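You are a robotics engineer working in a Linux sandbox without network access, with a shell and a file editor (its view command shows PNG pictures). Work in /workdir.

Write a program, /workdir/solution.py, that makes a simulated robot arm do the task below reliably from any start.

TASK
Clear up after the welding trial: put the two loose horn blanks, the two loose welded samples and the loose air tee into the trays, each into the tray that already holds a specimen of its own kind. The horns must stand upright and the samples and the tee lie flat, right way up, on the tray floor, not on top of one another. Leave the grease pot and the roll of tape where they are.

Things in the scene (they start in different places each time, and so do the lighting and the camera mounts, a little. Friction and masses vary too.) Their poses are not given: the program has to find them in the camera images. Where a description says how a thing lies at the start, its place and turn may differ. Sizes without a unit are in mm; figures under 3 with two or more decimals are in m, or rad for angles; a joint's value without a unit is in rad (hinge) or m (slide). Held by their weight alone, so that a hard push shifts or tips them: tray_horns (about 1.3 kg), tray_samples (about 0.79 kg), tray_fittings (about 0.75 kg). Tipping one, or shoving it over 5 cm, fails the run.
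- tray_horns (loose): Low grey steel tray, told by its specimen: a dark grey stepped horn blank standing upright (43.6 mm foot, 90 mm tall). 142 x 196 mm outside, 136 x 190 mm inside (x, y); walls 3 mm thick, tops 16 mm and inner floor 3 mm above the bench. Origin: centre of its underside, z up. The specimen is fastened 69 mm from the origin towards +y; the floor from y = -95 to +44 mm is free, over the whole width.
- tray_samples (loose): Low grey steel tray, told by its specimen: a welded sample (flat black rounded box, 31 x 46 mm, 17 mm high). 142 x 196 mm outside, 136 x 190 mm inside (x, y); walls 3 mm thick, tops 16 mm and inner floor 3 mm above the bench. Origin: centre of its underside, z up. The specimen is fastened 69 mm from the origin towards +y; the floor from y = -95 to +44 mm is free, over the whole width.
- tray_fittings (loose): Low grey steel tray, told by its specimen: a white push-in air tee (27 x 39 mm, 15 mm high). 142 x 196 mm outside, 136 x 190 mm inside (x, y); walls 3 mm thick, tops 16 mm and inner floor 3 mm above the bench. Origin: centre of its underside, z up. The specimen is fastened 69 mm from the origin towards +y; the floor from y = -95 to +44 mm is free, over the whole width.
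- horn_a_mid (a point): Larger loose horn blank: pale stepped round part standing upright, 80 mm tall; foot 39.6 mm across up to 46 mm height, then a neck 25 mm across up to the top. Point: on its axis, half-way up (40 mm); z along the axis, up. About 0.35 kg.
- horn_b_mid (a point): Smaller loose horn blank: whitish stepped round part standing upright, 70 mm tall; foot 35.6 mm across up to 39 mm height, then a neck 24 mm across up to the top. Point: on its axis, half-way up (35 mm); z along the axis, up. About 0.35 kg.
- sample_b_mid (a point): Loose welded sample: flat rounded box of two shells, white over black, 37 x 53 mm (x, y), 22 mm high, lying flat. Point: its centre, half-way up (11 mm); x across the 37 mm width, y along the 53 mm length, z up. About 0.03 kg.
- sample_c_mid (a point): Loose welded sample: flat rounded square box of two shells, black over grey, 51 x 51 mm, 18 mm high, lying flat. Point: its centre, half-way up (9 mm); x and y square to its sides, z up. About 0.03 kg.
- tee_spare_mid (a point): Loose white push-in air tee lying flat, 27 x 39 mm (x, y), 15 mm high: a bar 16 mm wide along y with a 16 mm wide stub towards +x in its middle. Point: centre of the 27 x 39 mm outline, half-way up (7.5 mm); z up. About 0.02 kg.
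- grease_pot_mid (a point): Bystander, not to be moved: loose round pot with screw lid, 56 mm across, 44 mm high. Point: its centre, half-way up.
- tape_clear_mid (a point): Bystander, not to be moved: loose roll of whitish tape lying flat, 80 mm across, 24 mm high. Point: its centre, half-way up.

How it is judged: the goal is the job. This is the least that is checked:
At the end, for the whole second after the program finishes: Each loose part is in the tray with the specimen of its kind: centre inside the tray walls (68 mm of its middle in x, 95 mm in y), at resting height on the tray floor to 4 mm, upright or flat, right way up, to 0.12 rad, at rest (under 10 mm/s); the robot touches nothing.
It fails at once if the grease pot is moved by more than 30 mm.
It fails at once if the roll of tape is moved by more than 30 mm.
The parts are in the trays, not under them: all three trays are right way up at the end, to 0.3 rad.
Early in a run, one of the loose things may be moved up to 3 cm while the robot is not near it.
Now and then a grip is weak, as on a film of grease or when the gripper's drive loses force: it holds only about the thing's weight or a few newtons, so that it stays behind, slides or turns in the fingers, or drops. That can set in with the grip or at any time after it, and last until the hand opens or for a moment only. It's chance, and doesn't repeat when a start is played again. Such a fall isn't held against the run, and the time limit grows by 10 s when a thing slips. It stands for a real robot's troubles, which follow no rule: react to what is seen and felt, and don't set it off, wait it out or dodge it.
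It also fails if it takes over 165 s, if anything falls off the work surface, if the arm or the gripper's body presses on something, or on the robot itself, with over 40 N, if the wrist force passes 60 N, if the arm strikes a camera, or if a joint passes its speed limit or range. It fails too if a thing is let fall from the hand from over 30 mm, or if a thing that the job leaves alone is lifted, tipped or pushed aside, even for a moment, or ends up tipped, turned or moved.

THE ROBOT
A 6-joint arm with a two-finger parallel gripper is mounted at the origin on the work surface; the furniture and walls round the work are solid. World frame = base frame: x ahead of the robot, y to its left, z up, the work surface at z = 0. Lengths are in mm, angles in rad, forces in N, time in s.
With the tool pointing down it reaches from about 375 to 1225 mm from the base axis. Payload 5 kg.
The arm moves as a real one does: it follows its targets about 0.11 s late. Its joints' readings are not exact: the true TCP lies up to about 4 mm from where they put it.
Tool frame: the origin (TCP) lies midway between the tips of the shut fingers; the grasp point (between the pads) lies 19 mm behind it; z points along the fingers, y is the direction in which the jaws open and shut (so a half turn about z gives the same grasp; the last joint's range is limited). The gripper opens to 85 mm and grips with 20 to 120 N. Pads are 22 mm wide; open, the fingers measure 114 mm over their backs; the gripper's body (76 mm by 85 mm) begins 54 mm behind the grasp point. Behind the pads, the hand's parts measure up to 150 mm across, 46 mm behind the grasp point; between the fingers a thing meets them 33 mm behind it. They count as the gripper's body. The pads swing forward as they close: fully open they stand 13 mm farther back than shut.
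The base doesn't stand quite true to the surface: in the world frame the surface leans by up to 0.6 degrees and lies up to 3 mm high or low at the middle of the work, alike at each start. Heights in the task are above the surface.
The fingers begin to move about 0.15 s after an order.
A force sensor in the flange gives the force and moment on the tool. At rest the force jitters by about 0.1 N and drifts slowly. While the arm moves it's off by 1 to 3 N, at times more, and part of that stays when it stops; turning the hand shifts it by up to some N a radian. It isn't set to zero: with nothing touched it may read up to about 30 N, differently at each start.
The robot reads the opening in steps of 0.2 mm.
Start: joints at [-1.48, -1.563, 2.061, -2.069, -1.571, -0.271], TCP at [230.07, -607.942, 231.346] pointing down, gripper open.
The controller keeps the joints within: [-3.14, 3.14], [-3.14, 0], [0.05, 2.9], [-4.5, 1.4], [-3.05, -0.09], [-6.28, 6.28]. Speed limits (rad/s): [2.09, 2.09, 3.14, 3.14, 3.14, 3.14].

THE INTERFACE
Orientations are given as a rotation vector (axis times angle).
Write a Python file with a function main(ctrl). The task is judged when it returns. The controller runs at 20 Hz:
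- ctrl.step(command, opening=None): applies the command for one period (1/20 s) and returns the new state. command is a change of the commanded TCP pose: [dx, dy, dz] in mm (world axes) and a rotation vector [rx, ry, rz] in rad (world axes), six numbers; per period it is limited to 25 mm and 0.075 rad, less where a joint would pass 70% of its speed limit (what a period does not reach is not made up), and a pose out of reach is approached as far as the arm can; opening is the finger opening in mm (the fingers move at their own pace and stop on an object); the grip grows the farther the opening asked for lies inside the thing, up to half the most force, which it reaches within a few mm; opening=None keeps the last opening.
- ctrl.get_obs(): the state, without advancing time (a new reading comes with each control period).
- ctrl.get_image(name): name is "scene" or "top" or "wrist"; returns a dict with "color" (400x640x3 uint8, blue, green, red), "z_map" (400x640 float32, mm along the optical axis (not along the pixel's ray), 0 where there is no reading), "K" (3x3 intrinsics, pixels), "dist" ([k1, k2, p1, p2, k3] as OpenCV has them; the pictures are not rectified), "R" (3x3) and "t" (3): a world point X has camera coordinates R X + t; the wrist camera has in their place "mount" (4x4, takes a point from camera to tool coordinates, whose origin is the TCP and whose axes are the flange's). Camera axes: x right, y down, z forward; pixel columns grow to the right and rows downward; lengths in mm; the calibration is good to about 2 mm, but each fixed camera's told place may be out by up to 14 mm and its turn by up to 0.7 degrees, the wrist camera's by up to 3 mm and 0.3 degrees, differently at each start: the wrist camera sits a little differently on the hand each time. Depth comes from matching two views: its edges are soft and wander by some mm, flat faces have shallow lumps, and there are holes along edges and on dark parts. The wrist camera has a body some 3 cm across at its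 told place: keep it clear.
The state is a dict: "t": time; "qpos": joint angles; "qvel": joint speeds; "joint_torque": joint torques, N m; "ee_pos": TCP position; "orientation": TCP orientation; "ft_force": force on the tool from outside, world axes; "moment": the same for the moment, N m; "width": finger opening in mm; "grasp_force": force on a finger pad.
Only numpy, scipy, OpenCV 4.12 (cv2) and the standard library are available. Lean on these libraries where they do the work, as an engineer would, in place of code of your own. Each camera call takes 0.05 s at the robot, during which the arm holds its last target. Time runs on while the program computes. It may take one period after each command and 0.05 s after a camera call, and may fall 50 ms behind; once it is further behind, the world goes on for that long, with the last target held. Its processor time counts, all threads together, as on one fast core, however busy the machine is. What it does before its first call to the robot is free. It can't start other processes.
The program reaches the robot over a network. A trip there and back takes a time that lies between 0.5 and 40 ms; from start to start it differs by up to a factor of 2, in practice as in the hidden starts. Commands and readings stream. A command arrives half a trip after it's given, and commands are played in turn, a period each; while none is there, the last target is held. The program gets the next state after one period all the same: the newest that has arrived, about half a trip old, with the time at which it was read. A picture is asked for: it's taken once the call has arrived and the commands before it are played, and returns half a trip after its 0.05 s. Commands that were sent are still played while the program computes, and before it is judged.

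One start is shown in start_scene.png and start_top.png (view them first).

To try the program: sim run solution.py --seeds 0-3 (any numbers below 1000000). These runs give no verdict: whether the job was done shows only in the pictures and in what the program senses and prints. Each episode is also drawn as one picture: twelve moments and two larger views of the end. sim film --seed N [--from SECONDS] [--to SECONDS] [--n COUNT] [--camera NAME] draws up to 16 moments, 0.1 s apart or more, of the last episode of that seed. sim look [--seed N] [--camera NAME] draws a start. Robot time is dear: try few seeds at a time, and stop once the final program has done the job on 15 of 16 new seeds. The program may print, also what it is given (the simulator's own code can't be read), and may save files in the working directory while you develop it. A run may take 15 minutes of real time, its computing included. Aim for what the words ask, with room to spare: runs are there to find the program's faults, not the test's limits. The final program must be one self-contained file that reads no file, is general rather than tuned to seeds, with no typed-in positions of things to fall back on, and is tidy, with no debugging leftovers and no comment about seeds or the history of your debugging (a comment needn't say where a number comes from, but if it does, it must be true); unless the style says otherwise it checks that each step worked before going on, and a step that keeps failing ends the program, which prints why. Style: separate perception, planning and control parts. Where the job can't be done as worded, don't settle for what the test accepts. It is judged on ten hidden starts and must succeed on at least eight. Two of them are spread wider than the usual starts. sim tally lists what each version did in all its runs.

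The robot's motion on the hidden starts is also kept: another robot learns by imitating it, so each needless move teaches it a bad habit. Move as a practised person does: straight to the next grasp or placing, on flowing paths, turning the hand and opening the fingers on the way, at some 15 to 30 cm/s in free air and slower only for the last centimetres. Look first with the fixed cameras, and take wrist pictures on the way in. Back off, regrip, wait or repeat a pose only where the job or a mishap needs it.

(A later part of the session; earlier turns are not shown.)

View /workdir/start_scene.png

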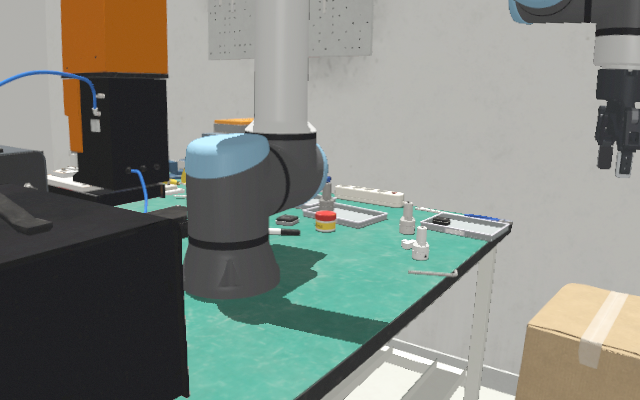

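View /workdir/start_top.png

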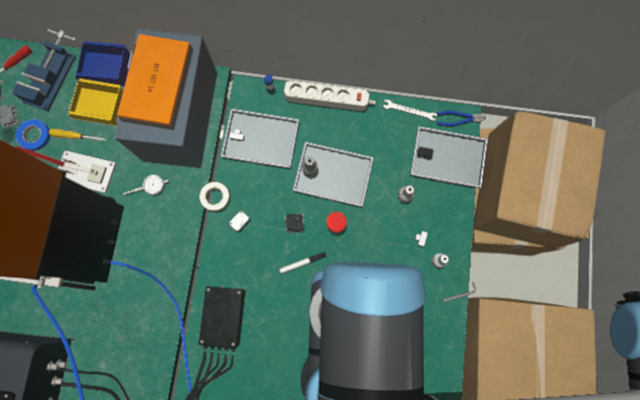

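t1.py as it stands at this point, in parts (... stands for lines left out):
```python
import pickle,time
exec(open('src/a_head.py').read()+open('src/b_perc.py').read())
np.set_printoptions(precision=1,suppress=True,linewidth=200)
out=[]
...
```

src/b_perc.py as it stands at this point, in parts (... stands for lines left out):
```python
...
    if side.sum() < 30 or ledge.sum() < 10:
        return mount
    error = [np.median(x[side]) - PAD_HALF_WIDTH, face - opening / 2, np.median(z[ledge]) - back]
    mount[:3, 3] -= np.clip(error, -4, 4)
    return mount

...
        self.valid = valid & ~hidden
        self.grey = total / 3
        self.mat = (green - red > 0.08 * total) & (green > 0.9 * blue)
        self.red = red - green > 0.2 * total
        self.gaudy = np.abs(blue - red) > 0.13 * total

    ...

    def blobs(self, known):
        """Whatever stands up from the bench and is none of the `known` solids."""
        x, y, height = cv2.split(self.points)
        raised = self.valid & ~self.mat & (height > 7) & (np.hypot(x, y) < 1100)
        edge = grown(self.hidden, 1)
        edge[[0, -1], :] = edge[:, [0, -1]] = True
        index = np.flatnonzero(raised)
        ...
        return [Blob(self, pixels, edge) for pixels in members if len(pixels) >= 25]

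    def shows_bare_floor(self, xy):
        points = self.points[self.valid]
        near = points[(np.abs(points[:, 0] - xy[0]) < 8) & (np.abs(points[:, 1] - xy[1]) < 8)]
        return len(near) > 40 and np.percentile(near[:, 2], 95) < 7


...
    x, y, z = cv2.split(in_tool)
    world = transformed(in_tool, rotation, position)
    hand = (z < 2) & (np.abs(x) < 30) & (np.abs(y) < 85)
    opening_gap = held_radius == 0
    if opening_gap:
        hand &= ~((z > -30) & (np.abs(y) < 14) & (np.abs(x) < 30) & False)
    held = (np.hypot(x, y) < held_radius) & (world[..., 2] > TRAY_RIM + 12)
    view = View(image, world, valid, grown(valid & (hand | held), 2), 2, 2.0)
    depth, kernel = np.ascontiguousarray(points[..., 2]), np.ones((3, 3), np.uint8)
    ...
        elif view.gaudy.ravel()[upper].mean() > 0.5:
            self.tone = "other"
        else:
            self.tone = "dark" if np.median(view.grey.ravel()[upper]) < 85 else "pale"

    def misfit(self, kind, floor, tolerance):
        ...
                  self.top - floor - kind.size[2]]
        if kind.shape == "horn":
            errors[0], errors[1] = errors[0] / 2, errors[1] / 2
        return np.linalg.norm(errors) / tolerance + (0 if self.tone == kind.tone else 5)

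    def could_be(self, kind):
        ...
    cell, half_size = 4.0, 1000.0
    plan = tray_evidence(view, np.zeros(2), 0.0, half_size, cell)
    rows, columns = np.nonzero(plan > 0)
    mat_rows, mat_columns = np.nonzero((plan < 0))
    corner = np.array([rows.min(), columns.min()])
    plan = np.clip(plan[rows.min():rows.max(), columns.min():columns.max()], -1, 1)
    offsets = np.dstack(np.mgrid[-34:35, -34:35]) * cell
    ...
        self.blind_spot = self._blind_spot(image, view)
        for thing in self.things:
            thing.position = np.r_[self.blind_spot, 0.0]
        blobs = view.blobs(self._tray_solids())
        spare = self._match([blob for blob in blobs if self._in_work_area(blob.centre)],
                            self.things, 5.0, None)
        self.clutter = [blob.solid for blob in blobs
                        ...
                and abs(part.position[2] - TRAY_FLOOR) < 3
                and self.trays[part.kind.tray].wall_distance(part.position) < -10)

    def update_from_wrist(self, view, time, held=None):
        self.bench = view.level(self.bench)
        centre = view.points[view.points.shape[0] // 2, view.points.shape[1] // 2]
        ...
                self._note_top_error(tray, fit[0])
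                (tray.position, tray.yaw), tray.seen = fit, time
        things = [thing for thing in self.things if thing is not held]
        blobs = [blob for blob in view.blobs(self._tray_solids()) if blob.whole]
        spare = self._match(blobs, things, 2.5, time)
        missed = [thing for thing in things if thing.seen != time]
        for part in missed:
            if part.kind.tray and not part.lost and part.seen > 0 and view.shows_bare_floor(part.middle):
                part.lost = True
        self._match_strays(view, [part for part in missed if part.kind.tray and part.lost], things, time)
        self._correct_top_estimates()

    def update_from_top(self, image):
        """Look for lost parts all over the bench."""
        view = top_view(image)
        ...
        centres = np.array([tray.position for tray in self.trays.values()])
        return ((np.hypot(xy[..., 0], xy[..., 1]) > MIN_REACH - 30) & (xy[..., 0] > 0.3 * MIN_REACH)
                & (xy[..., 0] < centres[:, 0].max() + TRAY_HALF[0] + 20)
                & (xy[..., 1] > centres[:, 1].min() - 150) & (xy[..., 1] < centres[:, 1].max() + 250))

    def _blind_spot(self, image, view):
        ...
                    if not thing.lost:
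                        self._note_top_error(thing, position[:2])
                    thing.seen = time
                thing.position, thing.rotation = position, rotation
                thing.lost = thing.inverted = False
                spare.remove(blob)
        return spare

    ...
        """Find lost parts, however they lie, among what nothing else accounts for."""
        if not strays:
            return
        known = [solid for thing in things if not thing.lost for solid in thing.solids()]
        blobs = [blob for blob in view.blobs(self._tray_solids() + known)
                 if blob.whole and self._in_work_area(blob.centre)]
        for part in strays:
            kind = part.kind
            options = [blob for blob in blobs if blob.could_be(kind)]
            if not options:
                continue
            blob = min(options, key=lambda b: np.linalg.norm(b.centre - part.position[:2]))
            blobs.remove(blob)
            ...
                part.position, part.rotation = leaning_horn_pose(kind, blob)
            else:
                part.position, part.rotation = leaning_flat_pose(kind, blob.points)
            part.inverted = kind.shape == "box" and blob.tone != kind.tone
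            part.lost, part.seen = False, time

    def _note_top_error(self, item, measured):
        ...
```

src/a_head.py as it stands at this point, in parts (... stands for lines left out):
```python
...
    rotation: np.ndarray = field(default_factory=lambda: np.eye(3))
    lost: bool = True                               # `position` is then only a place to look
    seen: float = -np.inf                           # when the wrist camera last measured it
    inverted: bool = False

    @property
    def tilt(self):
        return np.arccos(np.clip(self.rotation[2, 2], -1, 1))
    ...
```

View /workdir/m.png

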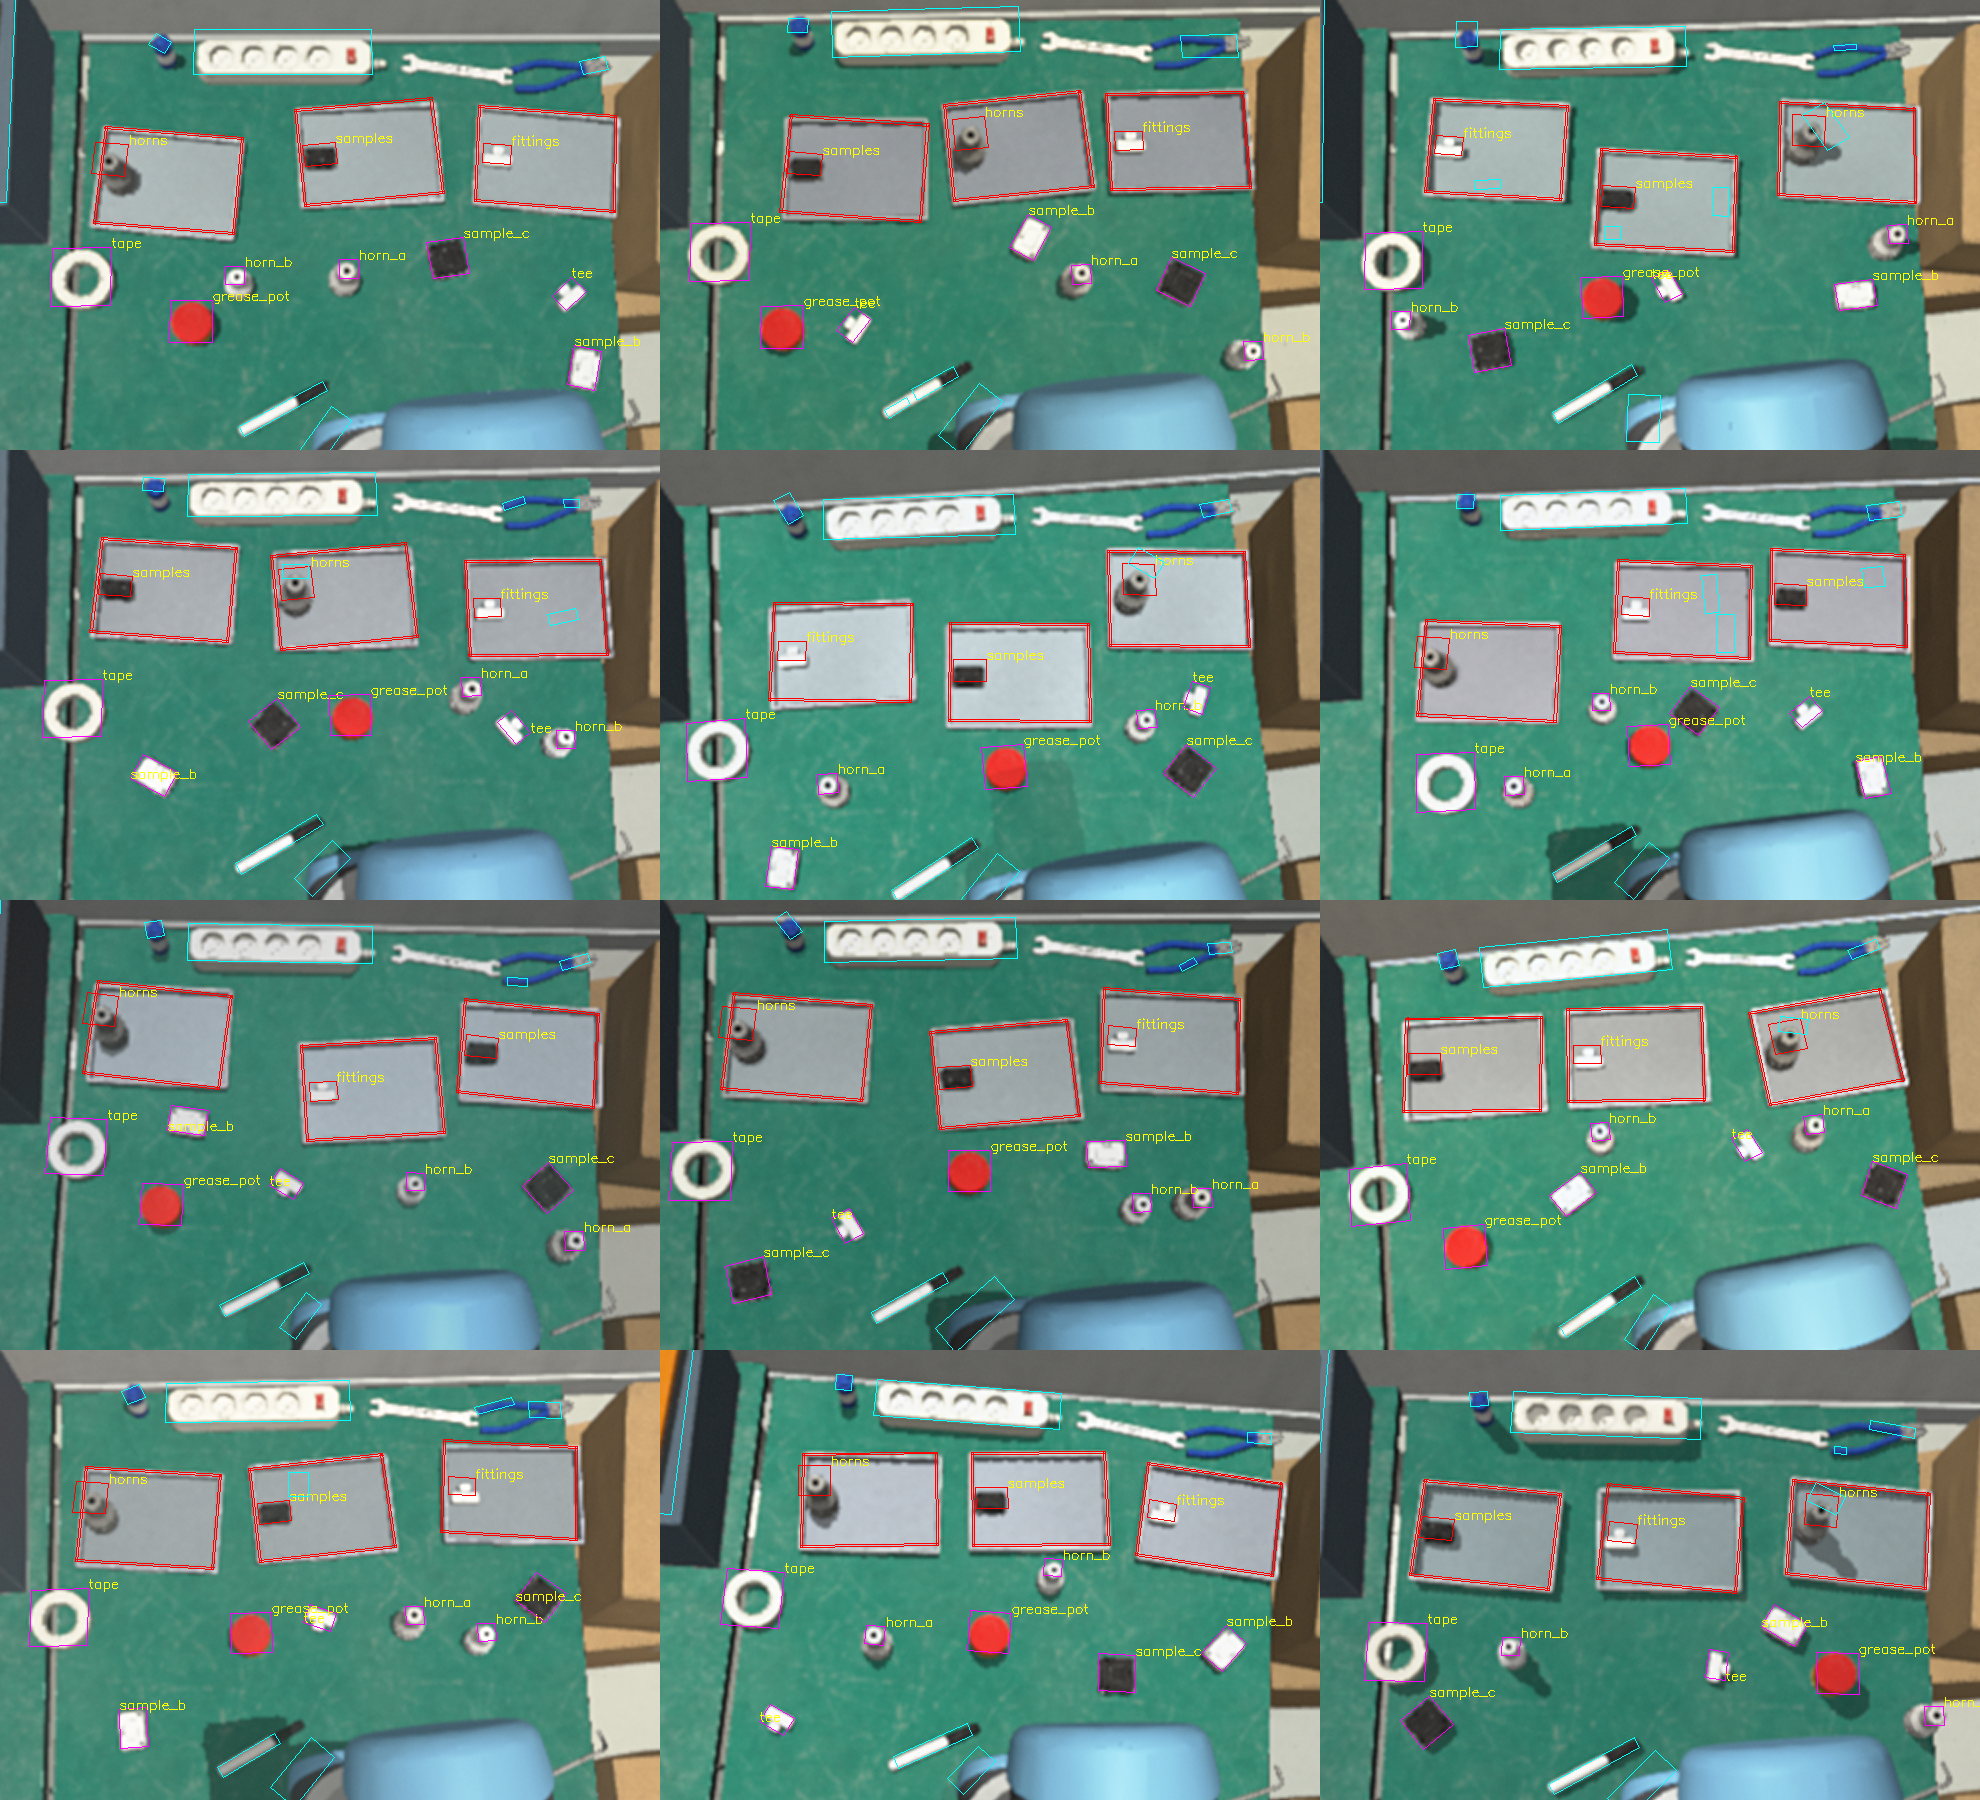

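```bash
cd /workdir; python3 - <<'E'
s=open('src/b_perc.py').read()
def rep(a,b):
    global s
    assert s.count(a)==1,a
    s=s.replace(a,b)
rep('''    opening_gap = held_radius == 0
    if opening_gap:
        hand &= ~((z > -30) & (np.abs(y) < 14) & (np.abs(x) < 30) & False)
''','')
rep('''    mat_rows, mat_columns = np.nonzero((plan < 0))
''','')
rep("np.clip(error, -4, 4)","np.clip(error, -5, 5)")
rep("centres[:, 1].max() + 250","centres[:, 1].max() + 200")
rep('''        blobs = view.blobs(self._tray_solids())
        spare''','''        blobs = [blob for blob in view.blobs(self._tray_solids())
                 if np.linalg.norm(blob.centre) > MIN_REACH - 80
                 and all(tray.wall_distance(blob.centre) > 8 for tray in self.trays.values())]
        spare''')
rep('''        self.red = red''','''        self.mat_grey = np.percentile(thinned(self.grey[self.mat], 500), 75) if self.mat.any() else 100
        self.red = red''')
rep('''"dark" if np.median(view.grey.ravel()[upper]) < 85 else "pale"''','''"dark" if np.median(view.grey.ravel()[upper]) < 0.85 * view.mat_grey else "pale"''')
rep('''        return np.linalg.norm(errors) / tolerance + (0 if self.tone == kind.tone else 5)''',
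'''        off_tone = 0 if self.tone == kind.tone else 0.8 if {self.tone, kind.tone} == {"pale", "dark"} else 5
        return np.linalg.norm(errors) / tolerance + off_tone''')
a=s.index("    def update_from_wrist");b=s.index("    def update_from_top")
s=s[:a]+'''    def update_trays(self, view, time, hand_xy):
        """Measure the bench and the trays near the hand in a wrist view."""
        self.bench = view.level(self.bench)
        for tray in self.trays.values():
            fit = refit_tray(tray, view) if tray.wall_distance(hand_xy) < 90 else None
            if fit:
                self._note_top_error(tray, fit[0])
                (tray.position, tray.yaw), tray.seen = fit, time

    def update_things(self, view, time, held=None):
        """Measure the things that a levelled wrist view shows whole."""
        things = [thing for thing in self.things if thing is not held]
        blobs = [blob for blob in view.blobs(self._tray_solids()) if blob.whole]
        self._match(blobs, things, 2.5, time)
        missed = [part for part in self.parts if part is not held and part.seen != time]
        for part in missed:
            if part.seen > 0 and not part.lost and view.shows_bare_floor(part.middle):
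                part.lost = True
        self._match_strays(view, [part for part in missed if part.lost or part.tilt > 0], things, time)
        self._correct_top_estimates()

'''+s[b:]
rep('''                thing.position, thing.rotation = position, rotation
                thing.lost = thing.inverted = False
''','''                thing.position, thing.rotation = position, rotation
                thing.lost, thing.tone = False, blob.tone
''')
rep('''            part.inverted = kind.shape == "box" and blob.tone != kind.tone
            part.lost, part.seen = False, time''','''            part.lost, part.seen, part.tone = False, time, blob.tone''')
rep('''        known = [solid for thing in things if not thing.lost for solid in thing.solids()]''',
'''        known = [solid for thing in things if not thing.lost and thing not in strays
                 for solid in thing.solids()]''')
rep('''            options = [blob for blob in blobs if blob.could_be(kind)]
''','''            options = [blob for blob in blobs if blob.could_be(kind)
                       and (part.lost or np.linalg.norm(blob.centre - part.middle[:2]) < 70)]
''')
rep('''        points = self.points[self.valid]
        near = points[(np.abs(points[:, 0] - xy[0]) < 8) & (np.abs(points[:, 1] - xy[1]) < 8)]
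        return len(near) > 40 and np.percentile(near[:, 2], 95) < 7''','''        x, y, height = cv2.split(self.points)
        near = height[self.valid & (np.abs(x - float(xy[0])) < 8) & (np.abs(y - float(xy[1])) < 8)]
        return len(near) > 60 and np.percentile(near, 95) < 7''')
open('src/b_perc.py','w').write(s)
s=open('src/a_head.py').read()
rep('''    inverted: bool = False

''','''    tone: str = None                                # of its top, as last seen
    dropped: bool = False

    @property
    def inverted(self):
        return self.dropped and self.kind.shape == "box" and self.tone != self.kind.tone

    @property
    def top(self):
        return max(solid.top for solid in self.solids())

''')
open('src/a_head.py','w').write(s)
E
cat > src/c_plan.py <<'E'
# ======================================================================================
# Planning
# ======================================================================================

TIP_HEIGHT = 5.0        # finger tips above the underside of a flat part
RELEASE_GAP = 1.5       # a part is let go this far above the tray floor
HEADROOM = 18.0         # above everything on the way
SURE_MARGIN, UNSURE_MARGIN = 14.0, 45.0     # beside things on the way
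FRESH = 6.0             # seconds for which a wrist measurement counts as sure
HOME_SLOTS = {"horns": ((30, -40), (-30, -40)), "samples": ((31, -25), (-31, -25)),
              "fittings": ((0, -25),)}


@dataclass
class Grasp:
    position: np.ndarray    # of the TCP, in the part's frame
    rotation: np.ndarray    # of the tool, in the part's frame
    width: float            # of the part between the pads
    opening: float = 0.0    # for going in

    def pose(self, position, rotation, near_yaw):
        """The hand's pose for the part at that pose, with its yaw unwrapped to near `near_yaw`."""
        pose = hand_pose(position + rotation @ self.position, rotation @ self.rotation)
        pose[3] = near_yaw + wrap(pose[3] - near_yaw)
        return pose


def rectangle(x0, x1, y0, y1, z, spacing):
    xs = np.linspace(x0, x1, int(np.ceil((x1 - x0) / spacing)) + 1)
    ys = np.linspace(y0, y1, int(np.ceil((y1 - y0) / spacing)) + 1)
    return np.array([(x, y, z) for x in xs for y in (y0, y1)]
                    + [(x, y, z) for x in (x0, x1) for y in ys[1:-1]])


def circle(radius, z, count):
    angles = np.linspace(0, 2 * np.pi, count, endpoint=False)
    return np.c_[radius * np.cos(angles), radius * np.sin(angles), np.full(count, z)]


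def hand_points(opening, swept=False):
    """Points on the hand in the tool frame; `swept` also covers every smaller opening."""
    tip, inner = -pad_retreat(opening), opening / 2
    outer, pad = inner + FINGER_THICKNESS, PAD_HALF_WIDTH
    if swept:
        fingers = [rectangle(-pad, pad, -outer, outer, 0, 14)]
    else:
        fingers = [rectangle(-pad, pad, y0, y1, z, 7.5) for y0, y1 in ((inner, outer), (-outer, -inner))
                   for z in (tip, tip - 18)]
    return np.vstack(fingers + [
        rectangle(-14, 14, -outer - 6, outer + 6, tip - PAD_LENGTH, 18),
        rectangle(-15, 15, -outer - 18, outer + 18, tip - 48, 18),      # finger links
        rectangle(-20, 20, -68, 68, -76, 22),
        rectangle(-38, 38, -43, 43, -73, 20),                           # body
        rectangle(62, 106, -42, 6, -124, 24),                           # camera
        circle(45, -130, 8), circle(50, -200, 8), circle(62, -280, 8)])


def load_points(kind, grasp):
    """Points on a held part, in the tool frame."""
    x, y, height = kind.size
    if kind.shape == "horn":
        points = np.vstack([circle(x / 2, 0, 16), circle(x / 2, kind.foot, 8),
                            circle(kind.neck / 2, height, 6)])
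    else:
        points = rectangle(-x / 2, x / 2, -y / 2, y / 2, 0, 7.5)
    return (points - grasp.position) @ grasp.rotation


def placed(points, poses):
    """Tool-frame points in the world, for one pose or for each of several."""
    world = points @ np.swapaxes(hand_rotation(poses), -1, -2) + poses[..., None, :3]
    return world.astype(np.float32)


def obstacles(scene, time, without=None):
    """(solid, margin) for everything on the bench; what may have moved gets a wide margin."""
    found = [(solid, 25.0) for solid in scene.clutter]
    for tray in scene.trays.values():
        found += [(solid, SURE_MARGIN if time - tray.seen < FRESH else UNSURE_MARGIN)
                  for solid in tray.solids()]
    for thing in scene.things:
        if thing is without or (thing.lost and not thing.kind.tray):
            continue
        sure = not thing.lost and (time - thing.seen < FRESH or (thing.kind.tray and scene.stowed(thing)))
        found += [(solid, SURE_MARGIN if sure else UNSURE_MARGIN) for solid in thing.solids()]
    return found


def solids_near(scene, xy, without):
    return [solid for solid, _ in obstacles(scene, 0, without)
            if solid.distance(xy) < 110 + 2 * max(solid.top - TRAY_RIM, 0)]


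def clearance(points, pose, solids):
    world = placed(points, pose)
    return min((np.maximum(solid.distance(world), world[:, 2] - solid.top).min() for solid in solids),
               default=100.0)


def posture_cost(pose, from_yaw):
    """Turning costs; so does a camera turned towards the base or a wrist hard to reach."""
    off_radial = abs(pose[3] - np.arctan2(pose[1], pose[0]))
    wrist = pose[:3] - 290 * hand_rotation(pose)[:, 2]
    radius = np.hypot(wrist[0], wrist[1])
    return (8 * abs(pose[3] - from_yaw) + 10 * max(off_radial - 1.2, 0)
            + 2 * max(MIN_REACH - radius, 0) + 2 * max(radius - 760, 0))


def roomiest(options, solids):
    """Of (cost, points, pose, choice) options, the cheapest once lack of room is counted in."""
    best, best_cost = None, np.inf
    for cost, points, pose, choice in sorted(options, key=lambda option: option[0]):
        if cost >= best_cost:
            break
        room = clearance(points, pose, solids)
        cost += 0.8 * max(9 - room, 0) ** 2
        if room > 0.5 and cost < best_cost:
            best, best_cost = (choice, pose), cost
    return best


def candidate_grasps(part, hand_yaw):
    """(extra cost, grasp) for the ways in which the part can be taken as it lies."""
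    kind = part.kind
    if kind.shape != "horn":
        for quarter in range(4):
            across_y = quarter % 2 == 0
            width = kind.size[1] if across_y else kind.size[0]
            x = -4.0 if kind.shape == "tee" and across_y else 0.0
            yield 0, Grasp(np.array([x, 0, TIP_HEIGHT - pad_retreat(width)]),
                           turn("z", quarter * np.pi / 2) @ FINGERS_DOWN, width)
    elif part.tilt == 0:
        for yaw in hand_yaw + np.radians(np.arange(-90, 91, 15)):
            yield 0, Grasp(np.array([0, 0, kind.foot + 4]), turn("z", yaw) @ FINGERS_DOWN, kind.neck)
    else:
        # A leaning horn is taken by the neck, along its axis.  A lying one is taken by the
        # foot, with the hand slanted so that it can turn the horn upright about the jaws.
        heading = np.arctan2(part.rotation[1, 2], part.rotation[0, 2])
        for slant in (0,) if part.tilt < 0.7 else np.radians([45, 55, 65]):
            for flip in (0, np.pi):
                rotation = turn("z", heading) @ turn("y", -slant) @ turn("z", flip) @ FINGERS_DOWN
                if slant:
                    yield 40 * slant, Grasp([0, 0, kind.foot - 14] + 6 * rotation[:, 2], rotation, kind.size[0])
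                else:
                    yield 0, Grasp(np.array([0, 0, kind.foot + 6]), rotation, kind.neck)


def choose_grasp(scene, part, hand_yaw):
    """A grasp and the hand's pose for it, or None if the hand has no room."""
    options, hands = [], {}
    for extra, grasp in candidate_grasps(part, hand_yaw):
        pose = grasp.pose(part.position, part.rotation, np.arctan2(part.position[1], part.position[0]))
        cost = extra + posture_cost(pose, hand_yaw) + 30 * abs(pose[5])
        if part.kind.shape == "box":
            cost += 5 * abs(wrap(pose[3] - scene.trays[part.kind.tray].yaw))
        for spare, narrow_cost in ((26, 0), (18, 8), (11, 25)):
            opening = min(grasp.width + spare, MAX_OPENING)
            if opening not in hands:
                hands[opening] = hand_points(opening)
            options.append((cost + narrow_cost, hands[opening], pose,
                            Grasp(grasp.position, grasp.rotation, grasp.width, opening)))
    best = roomiest(options, solids_near(scene, part.middle[:2], part))
    if best:
        grasp, pose = best
        lowest = placed(hand_points(grasp.width), pose)[:, 2].min()
        shortfall = max(scene.floor_at(pose[:2]) + 4 - lowest, 0)
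        pose[2] += shortfall
        grasp.position = grasp.position + part.rotation[2] * shortfall
    return best


def release_opening(kind, grasp):
    return grasp.width + (28 if kind.shape == "horn" else 14)


def choose_place(scene, part, grasp, hand_yaw, planned=None):
    """The part's (position, rotation) in its tray and the hand's pose for it, or None."""
    kind, tray = part.kind, scene.trays[part.kind.tray]
    points = np.vstack([hand_points(release_opening(kind, grasp)), load_points(kind, grasp)])
    homes = np.array(HOME_SLOTS[tray.name], float)
    slots = np.vstack([homes, list(itertools.product((-40, -20, 0, 20, 40), (-66, -46, -25, -4, 16)))])
    slot_costs = np.r_[3.0 * np.arange(len(homes)),
                       15 + 0.1 * np.linalg.norm(slots[len(homes):, None] - homes, axis=2).min(axis=1)]
    if kind.shape == "box":
        yaws = tray.yaw + np.arange(4) * np.pi / 2
    else:
        grasp_yaw = hand_pose(grasp.position, grasp.rotation)[3]
        yaws = hand_yaw - grasp_yaw + np.radians(np.arange(-180, 180, 30))
    options = []
    for yaw in yaws:
        rotation = turn("z", yaw)
        middle = grasp.pose(np.r_[tray.position, TRAY_FLOOR + RELEASE_GAP], rotation,
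                            np.arctan2(tray.position[1], tray.position[0]))
        cost = posture_cost(middle, hand_yaw)
        for slot, slot_cost in zip(slots, slot_costs):
            xy = tray.point(*slot)
            pose = middle.copy()
            pose[:2] += xy - tray.position
            change = 0 if planned is None else 0.3 * np.hypot(*(pose[:2] - planned[:2]))
            options.append((cost + slot_cost + change, points, pose, (np.r_[xy, TRAY_FLOOR], rotation)))
    return roomiest(options, solids_near(scene, tray.position, part))


def safe_heights(poses, points, nearby):
    """The TCP height at which the points clear everything, for each pose."""
    world = placed(points, poses)
    below = poses[:, None, 2] - world[..., 2]
    heights = below.max(axis=1) + TRAY_RIM
    for solid, margin in nearby:
        rows = (solid.distance(poses[:, :2]) < 250) & (heights < solid.top + below.max(axis=1))
        if rows.any():
            over = solid.distance(world[rows]) < margin
            heights[rows] = np.maximum(heights[rows],
                                       np.where(over, below[rows] + solid.top, 0).max(axis=1))
    return heights + HEADROOM


def upper_hull(values):
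    """The lowest concave sequence that is nowhere below `values`."""
    corners = [0]
    while corners[-1] < len(values) - 1:
        i = corners[-1]
        slopes = (values[i + 1:] - values[i]) / np.arange(1, len(values) - i)
        corners.append(i + 1 + int(np.argmax(slopes)))
    return np.interp(np.arange(len(values)), corners, values[corners])


def plan_crossing(scene, start, goal, points, nearby, end_height=0.0, climb_cost=1.5):
    """One arc from above `start` to above `goal`, over or round what stands between.

    Returns its poses and the lowest height above the goal that is clear of everything.
    """
    span = goal[:2] - start[:2]
    length = np.linalg.norm(span)
    along = np.linspace(0, 1, 6 + int(length / 18 + 6 * np.abs(goal[3:] - start[3:]).max()))[:, None]
    sideways = np.array([-span[1], span[0]]) / max(length, 1e-6)
    inside = np.vstack([start[:2], goal[:2], *(tray.position for tray in scene.trays.values()),
                        *(part.position[:2] for part in scene.parts)])
    reach = min(MIN_REACH + 20, np.linalg.norm(start[:2]), np.linalg.norm(goal[:2]))
    best, best_cost = None, np.inf
    for bulge in (0, 30, -30, 60, -60, 95, -95, 140, -140):
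        if abs(bulge) > 0.45 * length:
            break
        poses = start + along * (goal - start)
        poses[:, :2] += 4 * along * (1 - along) * bulge * sideways
        xy = poses[:, :2]
        cost = (np.linalg.norm(np.diff(xy, axis=0), axis=1).sum()
                + 20 * max(reach - np.linalg.norm(xy, axis=1).min(), 0)
                + 10 * max((inside.min(axis=0) - xy).max(), (xy - inside.max(axis=0)).max(), 0))
        if cost >= best_cost:
            continue
        heights = safe_heights(poses, points, nearby)
        lowest = heights[-1]
        heights[0], heights[-1] = max(heights[0], start[2]), max(lowest, end_height)
        poses[:, 2] = upper_hull(heights)
        cost += climb_cost * (poses[:, 2].max() - max(heights[0], heights[-1]))
        if cost < best_cost:
            best, best_cost = (poses, lowest), cost
    return best


def next_part(scene, parts, hand_xy):
    """The first part of the shortest round in which no horn crowds a flat part's grasp."""
    def cost(order):
        total, at = 0.0, hand_xy
        for k, part in enumerate(order):
            total += np.hypot(*(part.position[:2] - at))
            if part.kind.shape != "horn":
                total += 300 * sum(later.kind.shape == "horn" and gaps[part, later] < 125
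                                   for later in order[k + 1:])
            at = scene.trays[part.kind.tray].position
        return total

    gaps = {(a, b): np.hypot(*(a.position - b.position)[:2]) for a in parts for b in parts}
    return min(itertools.permutations(parts), key=cost)[0]


E
cat > src/d_ctrl.py <<'E'
# ======================================================================================
# Control
# ======================================================================================

CRUISE, CLIMB, APPROACH, GENTLE = 260.0, 170.0, 140.0, 60.0     # mm/s
TURN_RATE, TILT_RATE = 1.1, 0.7                                 # rad/s
BUMP_FORCE = 12.0
SQUEEZE = 3.0           # how far inside the part the fingers are asked to go


class Mishap(Exception):
    """A step went wrong in a way that another try may mend."""


class Bump(Mishap):
    pass


class Slip(Mishap):
    pass


class Arm:
    """Moves the hand in world coordinates.

    A lead point runs along the waypoints and the command is its moving average, so corners
    are rounded and the waypoints can be replaced at any time without a jolt.
    """
    WEIGHTS = np.hanning(11)[1:-1] / np.hanning(11).sum()

    def __init__(self, ctrl):
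        self.ctrl = ctrl
        self.state = ctrl.get_obs()
        self.opening = MAX_OPENING
        self.held_width = None
        self.forces = deque([self.state["ft_force"]], maxlen=8)
        self.ahead = deque()
        self._rest_at(self.measured_pose(0.0))

    @property
    def time(self):
        return self.state["t"]

    @property
    def position(self):
        return self.state["ee_pos"]

    @property
    def lead(self):
        return self.trail[-1]

    def measured_pose(self, near_yaw):
        pose = hand_pose(self.position, Rotation.from_rotvec(self.state["orientation"]).as_matrix())
        pose[3] = near_yaw + wrap(pose[3] - near_yaw)
        return pose

    def follow(self, legs):
        """Replace the path ahead by (pose, speed) legs."""
        poses = np.array([self.lead] + [pose for pose, _ in legs])
        steps = np.diff(poses, axis=0)
        durations = np.max([np.linalg.norm(steps[:, :3], axis=1) / [speed for _, speed in legs],
                            np.abs(steps[:, 3]) / TURN_RATE,
                            np.linalg.norm(steps[:, 4:], axis=1) / TILT_RATE], axis=0)
        times = np.r_[0, np.cumsum(durations + 1e-9)]
        ticks = np.arange(PERIOD, times[-1] + PERIOD, PERIOD)
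        self.ahead = deque(np.column_stack([np.interp(ticks, times, column) for column in poses.T]))

    def arrived(self, within):
        """Whether the command is that close to the end of the path."""
        error = np.abs(self.command - self.lead)
        return not self.ahead and error[:3].max() <= within and error[3:].max() <= within / 100

    def tick(self):
        """One control period; raises Bump on a collision and Slip when the held part is gone."""
        self.trail.append(self.ahead.popleft() if self.ahead else self.lead)
        self._send(self.WEIGHTS @ np.array(self.trail))
        jump = np.linalg.norm(self.state["ft_force"] - self.forces[0])
        self.forces.append(self.state["ft_force"])
        if jump > BUMP_FORCE:
            self._recoil()
            raise Bump(f"the hand met something with {jump:.0f} N")
        if self.held_width and self.state["width"] < self.held_width - 1.5 and self.state["grasp_force"] < 3:
            self.held_width = None
            self.ahead.clear()
            raise Slip("it slipped out of the fingers")

    def run_until(self, done, timeout=np.inf):
        """Follow the path until `done`, or until it ends if there is no timeout."""
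        deadline = self.time + timeout
        while not done():
            if self.time > deadline or (timeout == np.inf and self.arrived(0.01)):
                return False
            self.tick()
        return True

    def settle(self):
        self.run_until(lambda: self.arrived(0.01))
        self.run_until(lambda: np.abs(self.state["qvel"]).max() < 0.02, timeout=0.5)

    def picture(self):
        """A wrist picture, with the tool's position and rotation when it was taken."""
        before = self.ctrl.get_obs()
        image = self.ctrl.get_image("wrist")
        after = self.state = self.ctrl.get_obs()
        share = np.clip(1 - EXPOSURE / max(after["t"] - before["t"], 1e-6), 0, 1)
        first, last = (Rotation.from_rotvec(state["orientation"]) for state in (before, after))
        rotation = Rotation.from_rotvec(share * (last * first.inv()).as_rotvec()) * first
        position = before["ee_pos"] + share * (after["ee_pos"] - before["ee_pos"])
        return image, position, rotation.as_matrix()

    def grip(self, width):
        """Close on a part of that width; returns whether it is firmly held."""
        self.opening = width - SQUEEZE
        widths = deque(maxlen=2)

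        def firm():
            widths.append(self.state["width"])
            return self.state["grasp_force"] > 10 and len(widths) == 2 and abs(widths[0] - widths[1]) < 0.5

        if self.run_until(firm, timeout=1.0) and abs(self.state["width"] - width) < 4:
            self.held_width = self.state["width"]
        return self.held_width is not None

    def release(self, opening):
        self.held_width, self.opening = None, opening

    def wait_open(self, width):
        if not self.run_until(lambda: self.state["width"] > width + 3, timeout=1.5):
            raise Failure("the fingers do not open")

    def _rest_at(self, pose):
        self.command = pose
        self.trail = deque([pose] * len(self.WEIGHTS), maxlen=len(self.WEIGHTS))

    def _send(self, pose):
        spin = Rotation.from_matrix(hand_rotation(pose) @ hand_rotation(self.command).T).as_rotvec()
        self.state = self.ctrl.step(np.r_[pose[:3] - self.command[:3], spin], self.opening)
        self.command = pose

    def _recoil(self):
        """Take the command back to just short of where the hand was stopped."""
        target = self.measured_pose(self.command[3])
        overshoot = self.command[:3] - target[:3]
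        target[:3] -= 2 * overshoot / max(np.linalg.norm(overshoot), 1.0)
        self.ahead.clear()
        for _ in range(6):
            step = target - self.command
            self._send(self.command + step / max(np.linalg.norm(step[:3]) / 22,
                                                 np.linalg.norm(step[3:]) / 0.06, 1.0))
        self._rest_at(target)
        self.forces = deque([self.state["ft_force"]], maxlen=self.forces.maxlen)


E
cat > src/e_job.py <<'E'
# ======================================================================================
# The job
# ======================================================================================

LOOK_HEIGHT = 75.0      # of the TCP above a part when it is measured for the grasp
SEARCH_HEIGHT = 170.0
SLOW_STRETCH = 14.0     # the last of a descent
MAX_TRIES = 5


class Job:
    def __init__(self, ctrl):
        self.ctrl = ctrl
        self.arm = Arm(ctrl)
        self.home = self.arm.lead.copy()
        self.mount = calibrate_mount(ctrl.get_image("wrist"), self.arm.state["width"])
        self.scene = Scene(ctrl.get_image("top"))
        self.just_placed = None

    def run(self):
        scene, tries = self.scene, {part: 0 for part in self.scene.parts}
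        while True:
            left = [part for part in scene.parts if part.lost or not (scene.stowed(part) or part.inverted)]
            if not left and not self.just_placed:
                break
            if not left:
                self.withdraw()
                continue
            lost = [part for part in left if part.lost]
            fewest = min(tries[part] for part in left)
            part = lost[0] if lost else next_part(
                scene, [part for part in left if tries[part] <= fewest + 1], self.arm.lead[:2])
            tries[part] += 0 if lost else 1
            if tries[part] > MAX_TRIES:
                raise Failure(f"{part.kind.name} is not in its tray after {MAX_TRIES} tries")
            try:
                if lost:
                    self.search(part)
                else:
                    self.deliver(part, self.fetch(part))
            except Mishap as mishap:
                print(f"{self.arm.time:.1f} s, {part.kind.name}: {mishap}")
                tries[part] += 1 if lost else 0
        for part in scene.parts:
            if part.inverted:
                raise Failure(f"{part.kind.name} fell upside down and cannot be turned over")

    # ---- steps -----------------------------------------------------------------------

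    def fetch(self, part):
        """Go to the part, measuring it on the way in, and grip it."""
        arm = self.arm
        grasp, pose = self.grasp_for(part, arm.lead[3])
        hover = pose.copy()
        if part.tilt > 0:
            hover[:2], hover[4:] = part.middle[:2], 0
        crossing, lowest = self.crossing(hover, self.empty_hand(grasp.opening), part.top + LOOK_HEIGHT)
        wait_height = crossing[-1, 2] if part.tilt > 0 else lowest
        self.go(crossing, [(at_height(hover, wait_height), APPROACH)])
        self.leave(grasp.opening)
        arm.run_until(lambda: self.is_near(hover, 20))
        if part.seen < self.look():
            self.go(crossing[-1:])
            arm.opening = MAX_OPENING
            arm.settle()
            if part.seen < self.look():
                part.lost = True
                raise Mishap("it is not where it was seen")
        grasp, pose = self.grasp_for(part, pose[3])
        arm.opening = grasp.opening
        self.descend(pose, self.empty_hand(grasp.opening), GENTLE * 1.3)
        arm.run_until(lambda: arm.arrived(2.5))
        if not arm.grip(grasp.width):
            arm.release(grasp.opening)
            arm.wait_open(grasp.width)
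            raise Mishap("the grip did not take hold")
        return grasp

    def deliver(self, part, grasp):
        """Carry the held part to its tray, measuring both on the way in, and set it down."""
        arm, tray = self.arm, self.scene.trays[part.kind.tray]
        points = np.vstack([hand_points(grasp.width), load_points(part.kind, grasp)])
        opening = release_opening(part.kind, grasp)
        try:
            _, pose = self.place_for(part, grasp, arm.lead[3])
            self.go(self.crossing(pose, points, held=part)[0])
            arm.run_until(lambda: self.is_near(pose, 70))
            if tray.seen < self.look(part, grasp):
                arm.settle()
                self.look(part, grasp)
            place, pose = self.place_for(part, grasp, pose[3], pose)
            pose[2] += self.hang
            self.descend(pose, points, GENTLE, held=part)
            arm.run_until(lambda: arm.arrived(1.0))
        except Slip:
            self.give_up_for_lost(part, MAX_OPENING)
            raise
        except Bump:
            self.set_down_here(part, grasp, opening)
            raise
        arm.release(opening)
        part.position, part.rotation = place
        self.just_placed = part
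        arm.wait_open(grasp.width)

    def set_down_here(self, part, grasp, opening):
        """After a bump with a part in the hand: lower it until it rests, and let go."""
        arm = self.arm
        try:
            self.look(part, grasp)
            pose = self.lead()
            hanging = pose[2] - placed(load_points(part.kind, grasp), pose)[:, 2].min() + self.hang
            self.go([], [(at_height(pose, min(pose[2], hanging + TRAY_RIM + RELEASE_GAP)), GENTLE)])
            arm.settle()
        except Mishap:
            pass
        self.give_up_for_lost(part, opening)
        arm.wait_open(grasp.width)

    def give_up_for_lost(self, part, opening):
        self.arm.release(opening)
        part.position, part.rotation = np.r_[self.arm.position[:2], 0.0], np.eye(3)
        part.lost = part.dropped = True

    def search(self, part):
        """Look for a part from above where it should be, and failing that with the top camera."""
        self.look_from(np.r_[part.position[:2], SEARCH_HEIGHT, self.arm.lead[3], 0, 0])
        if part.lost:
            self.look_from(self.home)
            self.scene.update_from_top(self.ctrl.get_image("top"))
        if part.lost:
            raise Failure(f"{part.kind.name} cannot be found")

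    def look_from(self, pose):
        pose = pose.copy()
        radial = np.arctan2(pose[1], pose[0])
        pose[3] = np.clip(pose[3], radial - 1.2, radial + 1.2)
        self.go(self.crossing(pose, self.empty_hand(MAX_OPENING), pose[2])[0])
        self.leave(MAX_OPENING)
        self.arm.run_until(lambda: self.arm.arrived(5))
        self.look()

    def withdraw(self):
        """Lift the hand clear of the last part."""
        pose = self.lead()
        self.go(self.crossing(pose, self.empty_hand(self.arm.opening), self.just_placed.top + 50)[0])
        self.leave(self.arm.opening)
        self.arm.settle()

    def leave(self, opening):
        """Rise clear, checking the part just set down, and then set the fingers for the next."""
        arm, part = self.arm, self.just_placed
        if part:
            arm.run_until(lambda: self.height() > part.top + 6)
            self.just_placed = None
            if part.seen < self.look():
                part.lost = True
        arm.run_until(lambda: self.height() > self.lift_height - 20)
        arm.opening = opening

    # ---- between perception, planning and control --------------------------------------

    def look(self, held=None, grasp=None):
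        """Update the scene from a wrist picture, without stopping; returns the picture's time."""
        image, position, rotation = self.arm.picture()
        time = self.arm.time
        held_radius = 0.0 if held is None else 45.0
        view, in_hand = wrist_view(image, self.mount, position, rotation, held_radius)
        if held:
            self.hang = np.clip(hang_in_hand(held.kind, in_hand, grasp), 0, 30)
        self.arm.tick()
        self.scene.update_trays(view, time, position[:2])
        self.arm.tick()
        self.scene.update_things(view, time, held)
        return time

    def grasp_for(self, part, hand_yaw):
        choice = choose_grasp(self.scene, part, hand_yaw)
        if choice is None:
            raise Mishap("the fingers have no room beside it")
        return choice

    def place_for(self, part, grasp, hand_yaw, planned=None):
        choice = choose_place(self.scene, part, grasp, hand_yaw, planned)
        if choice is None:
            raise Failure(f"there is no room for {part.kind.name} in its tray")
        return choice

    def empty_hand(self, opening):
        return hand_points(max(opening, self.arm.opening), swept=True)

    def crossing(self, goal, points, end_height=0.0, held=None):
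        climb_cost = 4.0 if held and held.kind.shape == "horn" else 1.5
        return plan_crossing(self.scene, self.lead(), goal, points,
                             obstacles(self.scene, self.arm.time, held), end_height, climb_cost)

    def descend(self, pose, points, speed, held=None):
        """Bend the path to the corrected pose and go down to it."""
        lead = self.lead()
        crossing, lowest = self.crossing(pose, points, held=held)
        if np.linalg.norm(pose[:2] - lead[:2]) < 8 and np.abs(pose[3:] - lead[3:]).max() < 0.2:
            legs = [(at_height(pose, min(lowest, lead[2])), APPROACH)]
        else:
            legs = [(waypoint, CLIMB) for waypoint in crossing]
        slow_from = min(pose[2] + SLOW_STRETCH, legs[-1][0][2])
        self.go([], legs + [(at_height(pose, slow_from), APPROACH), (pose, speed)])

    def go(self, crossing, then=()):
        """Start along a crossing and further legs, all given in heights above the bench."""
        legs = [(pose, CRUISE if k else CLIMB) for k, pose in enumerate(crossing)] + list(then)
        self.lift_height = legs[0][0][2]
        self.arm.follow([(at_height(pose, pose[2] + self.scene.bench_height(pose)), speed)
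                         for pose, speed in legs])

    def lead(self):
        return at_height(self.arm.lead, self.arm.lead[2] - self.scene.bench_height(self.arm.lead))

    def height(self):
        return self.arm.position[2] - self.scene.bench_height(self.arm.position)

    def is_near(self, pose, distance):
        """Whether the hand has all but finished crossing to above that pose."""
        return (np.linalg.norm(self.arm.position[:2] - pose[:2]) < distance
                and np.abs(self.arm.command[3:] - pose[3:]).max() < 0.25
                and self.height() > self.lift_height_reached())

    def lift_height_reached(self):
        return min(self.lift_height, self.lead()[2]) - 15


def at_height(pose, height):
    return np.r_[pose[:2], height, pose[3:]]


def main(ctrl):
    try:
        Job(ctrl).run()
        print("All five parts are in their trays.")
    except Failure as failure:
        print(f"Stopped: {failure}.")
E
cat > dbg_tail.py <<'E'

# ---- development wrapper ----
import pickle as _pk, time as _tm, os as _os
np.set_printoptions(precision=1,suppress=True,linewidth=200)
_L={'steps':[],'pics':[],'ev':[]}
class _C:
    def __init__(s,c): s.c=c
    def get_obs(s): return s.c.get_obs()
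    def step(s,cmd,op=None):
        op=_hook(s,op)
        st=s.c.step(cmd,op); _L['steps'].append((np.array(cmd),op,st)); return st
    def get_image(s,n): return s.c.get_image(n)
def _hook(s,op): return op
_pic=Arm.picture
def _p(self):
    r=_pic(self); _L['pics'].append((self.time,)+r); return r
Arm.picture=_p
_look=Job.look
def _l(self,held=None,grasp=None):
    t=_look(self,held,grasp); sc=self.scene
    print(f' {t:.2f} look',self.arm.position,'held' if held else '',f'hang {self.hang:.1f}' if held else '',f'bench {sc.bench_height(self.arm.position):.1f}',
      '; '.join(f'{x.kind.name} {x.position}'+(f' tilt {x.tilt:.2f}' if x.tilt else '') for x in sc.things if x.seen==t),
      '; '.join(f'T{x.name} {x.position} {x.yaw:.3f}' for x in sc.trays.values() if x.seen==t),'LOST' if any(p.lost for p in sc.parts) else '') if VERB else 0
    return t
Job.look=_l
_grip=Arm.grip
def _g(self,w):
    r=_grip(self,w); print(f'{self.time:.2f} grip {w} ->',r,round(self.state['width'],1),round(self.state['grasp_force']),self.position) if VERB else 0; return r
Arm.grip=_g
_run=Job.run
def _r(self):
    _L['job']=self
    try: _run(self)
    finally:
        for p in self.scene.parts:
            T=self.scene.trays[p.kind.tray]; print(p.kind.name,np.array(to_local(p.position,T.position,T.yaw)),end='; ')
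        print('shift',self.scene.top_shift)
Job.run=_r
_main=main
VERB=True
def main(ctrl):
    try: _main(_C(ctrl))
    finally:
        j=_L.pop('job'); _L['mount']=j.mount
        t=np.array([s[2]['t'] for s in _L['steps']]); d=np.diff(t)
        print('gaps',[(round(float(a),1),round(float(b),2)) for a,b in zip(t,d) if b>0.125])
        i=0
        while _os.path.exists(f'd/r{i}.pkl'): i+=1
        _pk.dump(_L,open(f'd/r{i}.pkl','wb')); print('saved',i)
E
cat > build.sh <<'E'
cat src/a_head.py src/b_perc.py src/c_plan.py src/d_ctrl.py src/e_job.py > solution.py
cat solution.py dbg_tail.py > dbg.py
E
sh build.sh; cat > t2.py <<'E'
import pickle,time
from solution import *
np.set_printoptions(precision=1,suppress=True,linewidth=200)
top,log,pics=pickle.load(open('d/p0.pkl','rb'))
d=pickle.load(open('d/s0.pkl','rb'));m=calibrate_mount(d['wrist'],85.4)
sc=Scene(top)
T=time.process_time
for tag,a,im,b,n in pics:
    if tag!='s':continue
    t0=T();v,ih=wrist_view(im,m,b['ee_pos'],Rotation.from_rotvec(b['orientation']).as_matrix());t1=T()
    t=b['t'];sc.update_trays(v,t,b['ee_pos'][:2]);t2=T();sc.update_things(v,t);t3=T()
    print(b['ee_pos'],np.array([t1-t0,t2-t1,t3-t2])*1e3,sc.bench_height(b['ee_pos']).round(1),sc.top_shift,'; '.join(f'{x.kind.name} {x.position} {np.arctan2(x.rotation[1,0],x.rotation[0,0]):.2f}' for x in sc.things if x.seen==t),'; '.join(f'T{x.name} {x.position} {x.yaw:.3f}' for x in sc.trays.values() if x.seen==t))
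    print('     ',[(round(x.breadth),round(x.length),round(float(x.top),1),x.tone,bool(x.whole)) for x in v.blobs(sc._tray_solids())])
for p in sc.parts:
    t0=T();g,pose=choose_grasp(sc,p,0.);t1=T();pl,pp=choose_place(sc,p,g,pose[3]);t2=T()
    pts=np.vstack([hand_points(g.width),load_points(p.kind,g)])
    c,lo=plan_crossing(sc,pose,pp,pts,obstacles(sc,100,p),0,4);t3=T()
    next_part(sc,sc.parts,pose[:2]);t4=T()
    print(p.kind.name,g.width,g.opening,pose,pp,np.diff([t0,t1,t2,t3,t4])*1e3,c[:,2].round())
E
python3 t2.py
```

```text
[ 450. -200.  150.] [11.7  5.8 16.4] 4.8 [-1.8 -2.4] sample_b [ 343.5 -275.4    0. ] 1.36; sample_c [495.  -98.7   0. ] 0.26; tee [ 444.2 -262.2    0. ] 0.68 
      [(12, 54, 15.4, 'dark', False), (34, 48, 23.1, 'pale', True), (26, 39, 15.6, 'pale', True), (14, 34, 46.3, 'pale', False), (48, 49, 18.9, 'dark', True), (5, 30, 18.2, 'pale', True)]
[450. 100. 150.] [ 5.7  6.7 10.6] 2.6 [-1.8 -2.4] horn_a [465.8  48.    0. ] 0.00; horn_b [469.4 201.7   0. ] 0.00; grease_pot [405.1 249.1   0. ] 0.00 
      [(12, 107, 15.4, 'pale', False), (49, 51, 44.9, 'red', True), (30, 35, 80.3, 'pale', True), (26, 30, 70.5, 'pale', True), (40, 50, 19.0, 'dark', False), (5, 18, 18.2, 'pale', True), (4, 12, 18.0, 'pale', True), (4, 12, 18.0, 'pale', True), (6, 37, 18.2, 'pale', False), (3, 13, 18.7, 'pale', False)]
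[450. 230. 110.] [ 5.7 11.2  9. ] 1.5 [-2.5 -1.8] horn_b [469.8 205.4   0. ] 0.00; grease_pot [405.7 251.9   0. ] 0.00; tape [467.7 402.5   0. ] 0.00 Thorns [603.7 291.5] -0.099
      [(10, 54, 15.1, 'pale', False), (50, 51, 44.8, 'red', True), (77, 78, 24.4, 'pale', True), (10, 28, 39.4, 'pale', False), (26, 31, 70.4, 'pale', True)]
[600. 300. 150.] [ 5.7 10.1  9.3] 2.4 [-2.5 -1.8] horn_b [472.2 206.5   0. ] 0.00 Thorns [605.2 292.3] -0.100
      [(4, 10, 44.2, 'red', False), (9, 26, 40.0, 'pale', False), (19, 57, 24.3, 'pale', False), (23, 29, 69.8, 'pale', True), (3, 16, 118.8, 'dark', False)]
[620.  -0. 100.] [ 5.5 11.3  5.2] 4.5 [-3.2 -1.2]  Tsamples [645.4   8.3] 0.044
      [(44, 47, 18.9, 'dark', False), (7, 20, 33.6, 'pale', False)]
[ 620. -200.  100.] [ 5.4 10.9  4.5] 6.0 [-3.6 -1.1]  Tfittings [ 635.3 -240.9] -0.102
      [(5, 14, 36.8, 'pale', False)]
[ 450. -200.  100.] [ 5.5  5.9 11.8] 4.6 [-3.6 -1.1] sample_c [495. -99.   0.] 0.21; tee [ 443.2 -262.6    0. ] 0.60 
      [(20, 36, 22.6, 'pale', False), (33, 33, 15.6, 'pale', True), (49, 49, 19.0, 'dark', True)]
[ 400. -100.  100.] [ 5.6  6.4 11.3] 3.5 [-3.6 -1.1]  
      [(13, 116, 15.7, 'dark', False), (34, 49, 22.8, 'pale', False), (26, 36, 15.5, 'pale', False), (32, 37, 80.1, 'pale', False), (52, 52, 19.0, 'dark', False)]
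[ 400. -100.   15.] [5.9 6.7 9.8] 3.0 [-3.6 -1.1]  
      [(41, 50, 19.1, 'dark', False)]
horn_a 25 51 [465.8  48.   50.    0.    0.    0. ] [631.1 249.5  54.5  -0.    0.    0. ] [5.8 9.6 4.2 3.4] [84. 84. 84. 84. 84. 84. 84. 84. 84. 84. 84. 84. 84. 84. 84. 84. 84. 84. 84. 84.]
horn_b 24 50 [472.2 206.5  43.    0.    0.    0. ] [631.1 249.5  47.5  -0.    0.    0. ] [ 5.4 10.3  3.6  3.3] [105. 105. 103. 101.  99.  96.  94.  92.  90.  88.  86.  83.  81.  79.  77.]
sample_b 37 63 [ 343.5 -275.4    3.6   -0.2    0.     0. ] [677.5 -15.3   8.1   0.    0.    0. ] [4.9 4.2 8.7 3.4] [38. 38. 38. 38. 38. 39. 39. 39. 39. 39. 40. 40. 40. 40. 40. 40. 40. 40. 40. 40. 40. 40. 40. 39. 39. 39. 39. 38. 38. 38. 38.]
sample_c 51 77 [495.  -99.    1.6   0.2   0.    0. ] [677.5 -15.3   6.1   0.    0.    0. ] [4.  4.3 3.3 3.3] [36. 36. 36. 36. 36. 36. 36. 36. 36. 36. 36. 36. 36. 36. 36. 36. 36. 36.]
tee 39 65 [ 439.9 -264.8    3.4    0.6    0.     0. ] [ 629.5 -268.1    7.9    0.6    0.     0. ] [4.8 8.3 3.1 3.3] [38. 38. 38. 38. 38. 38. 38. 38. 38. 38. 38. 38. 38. 38. 37. 37.]
```

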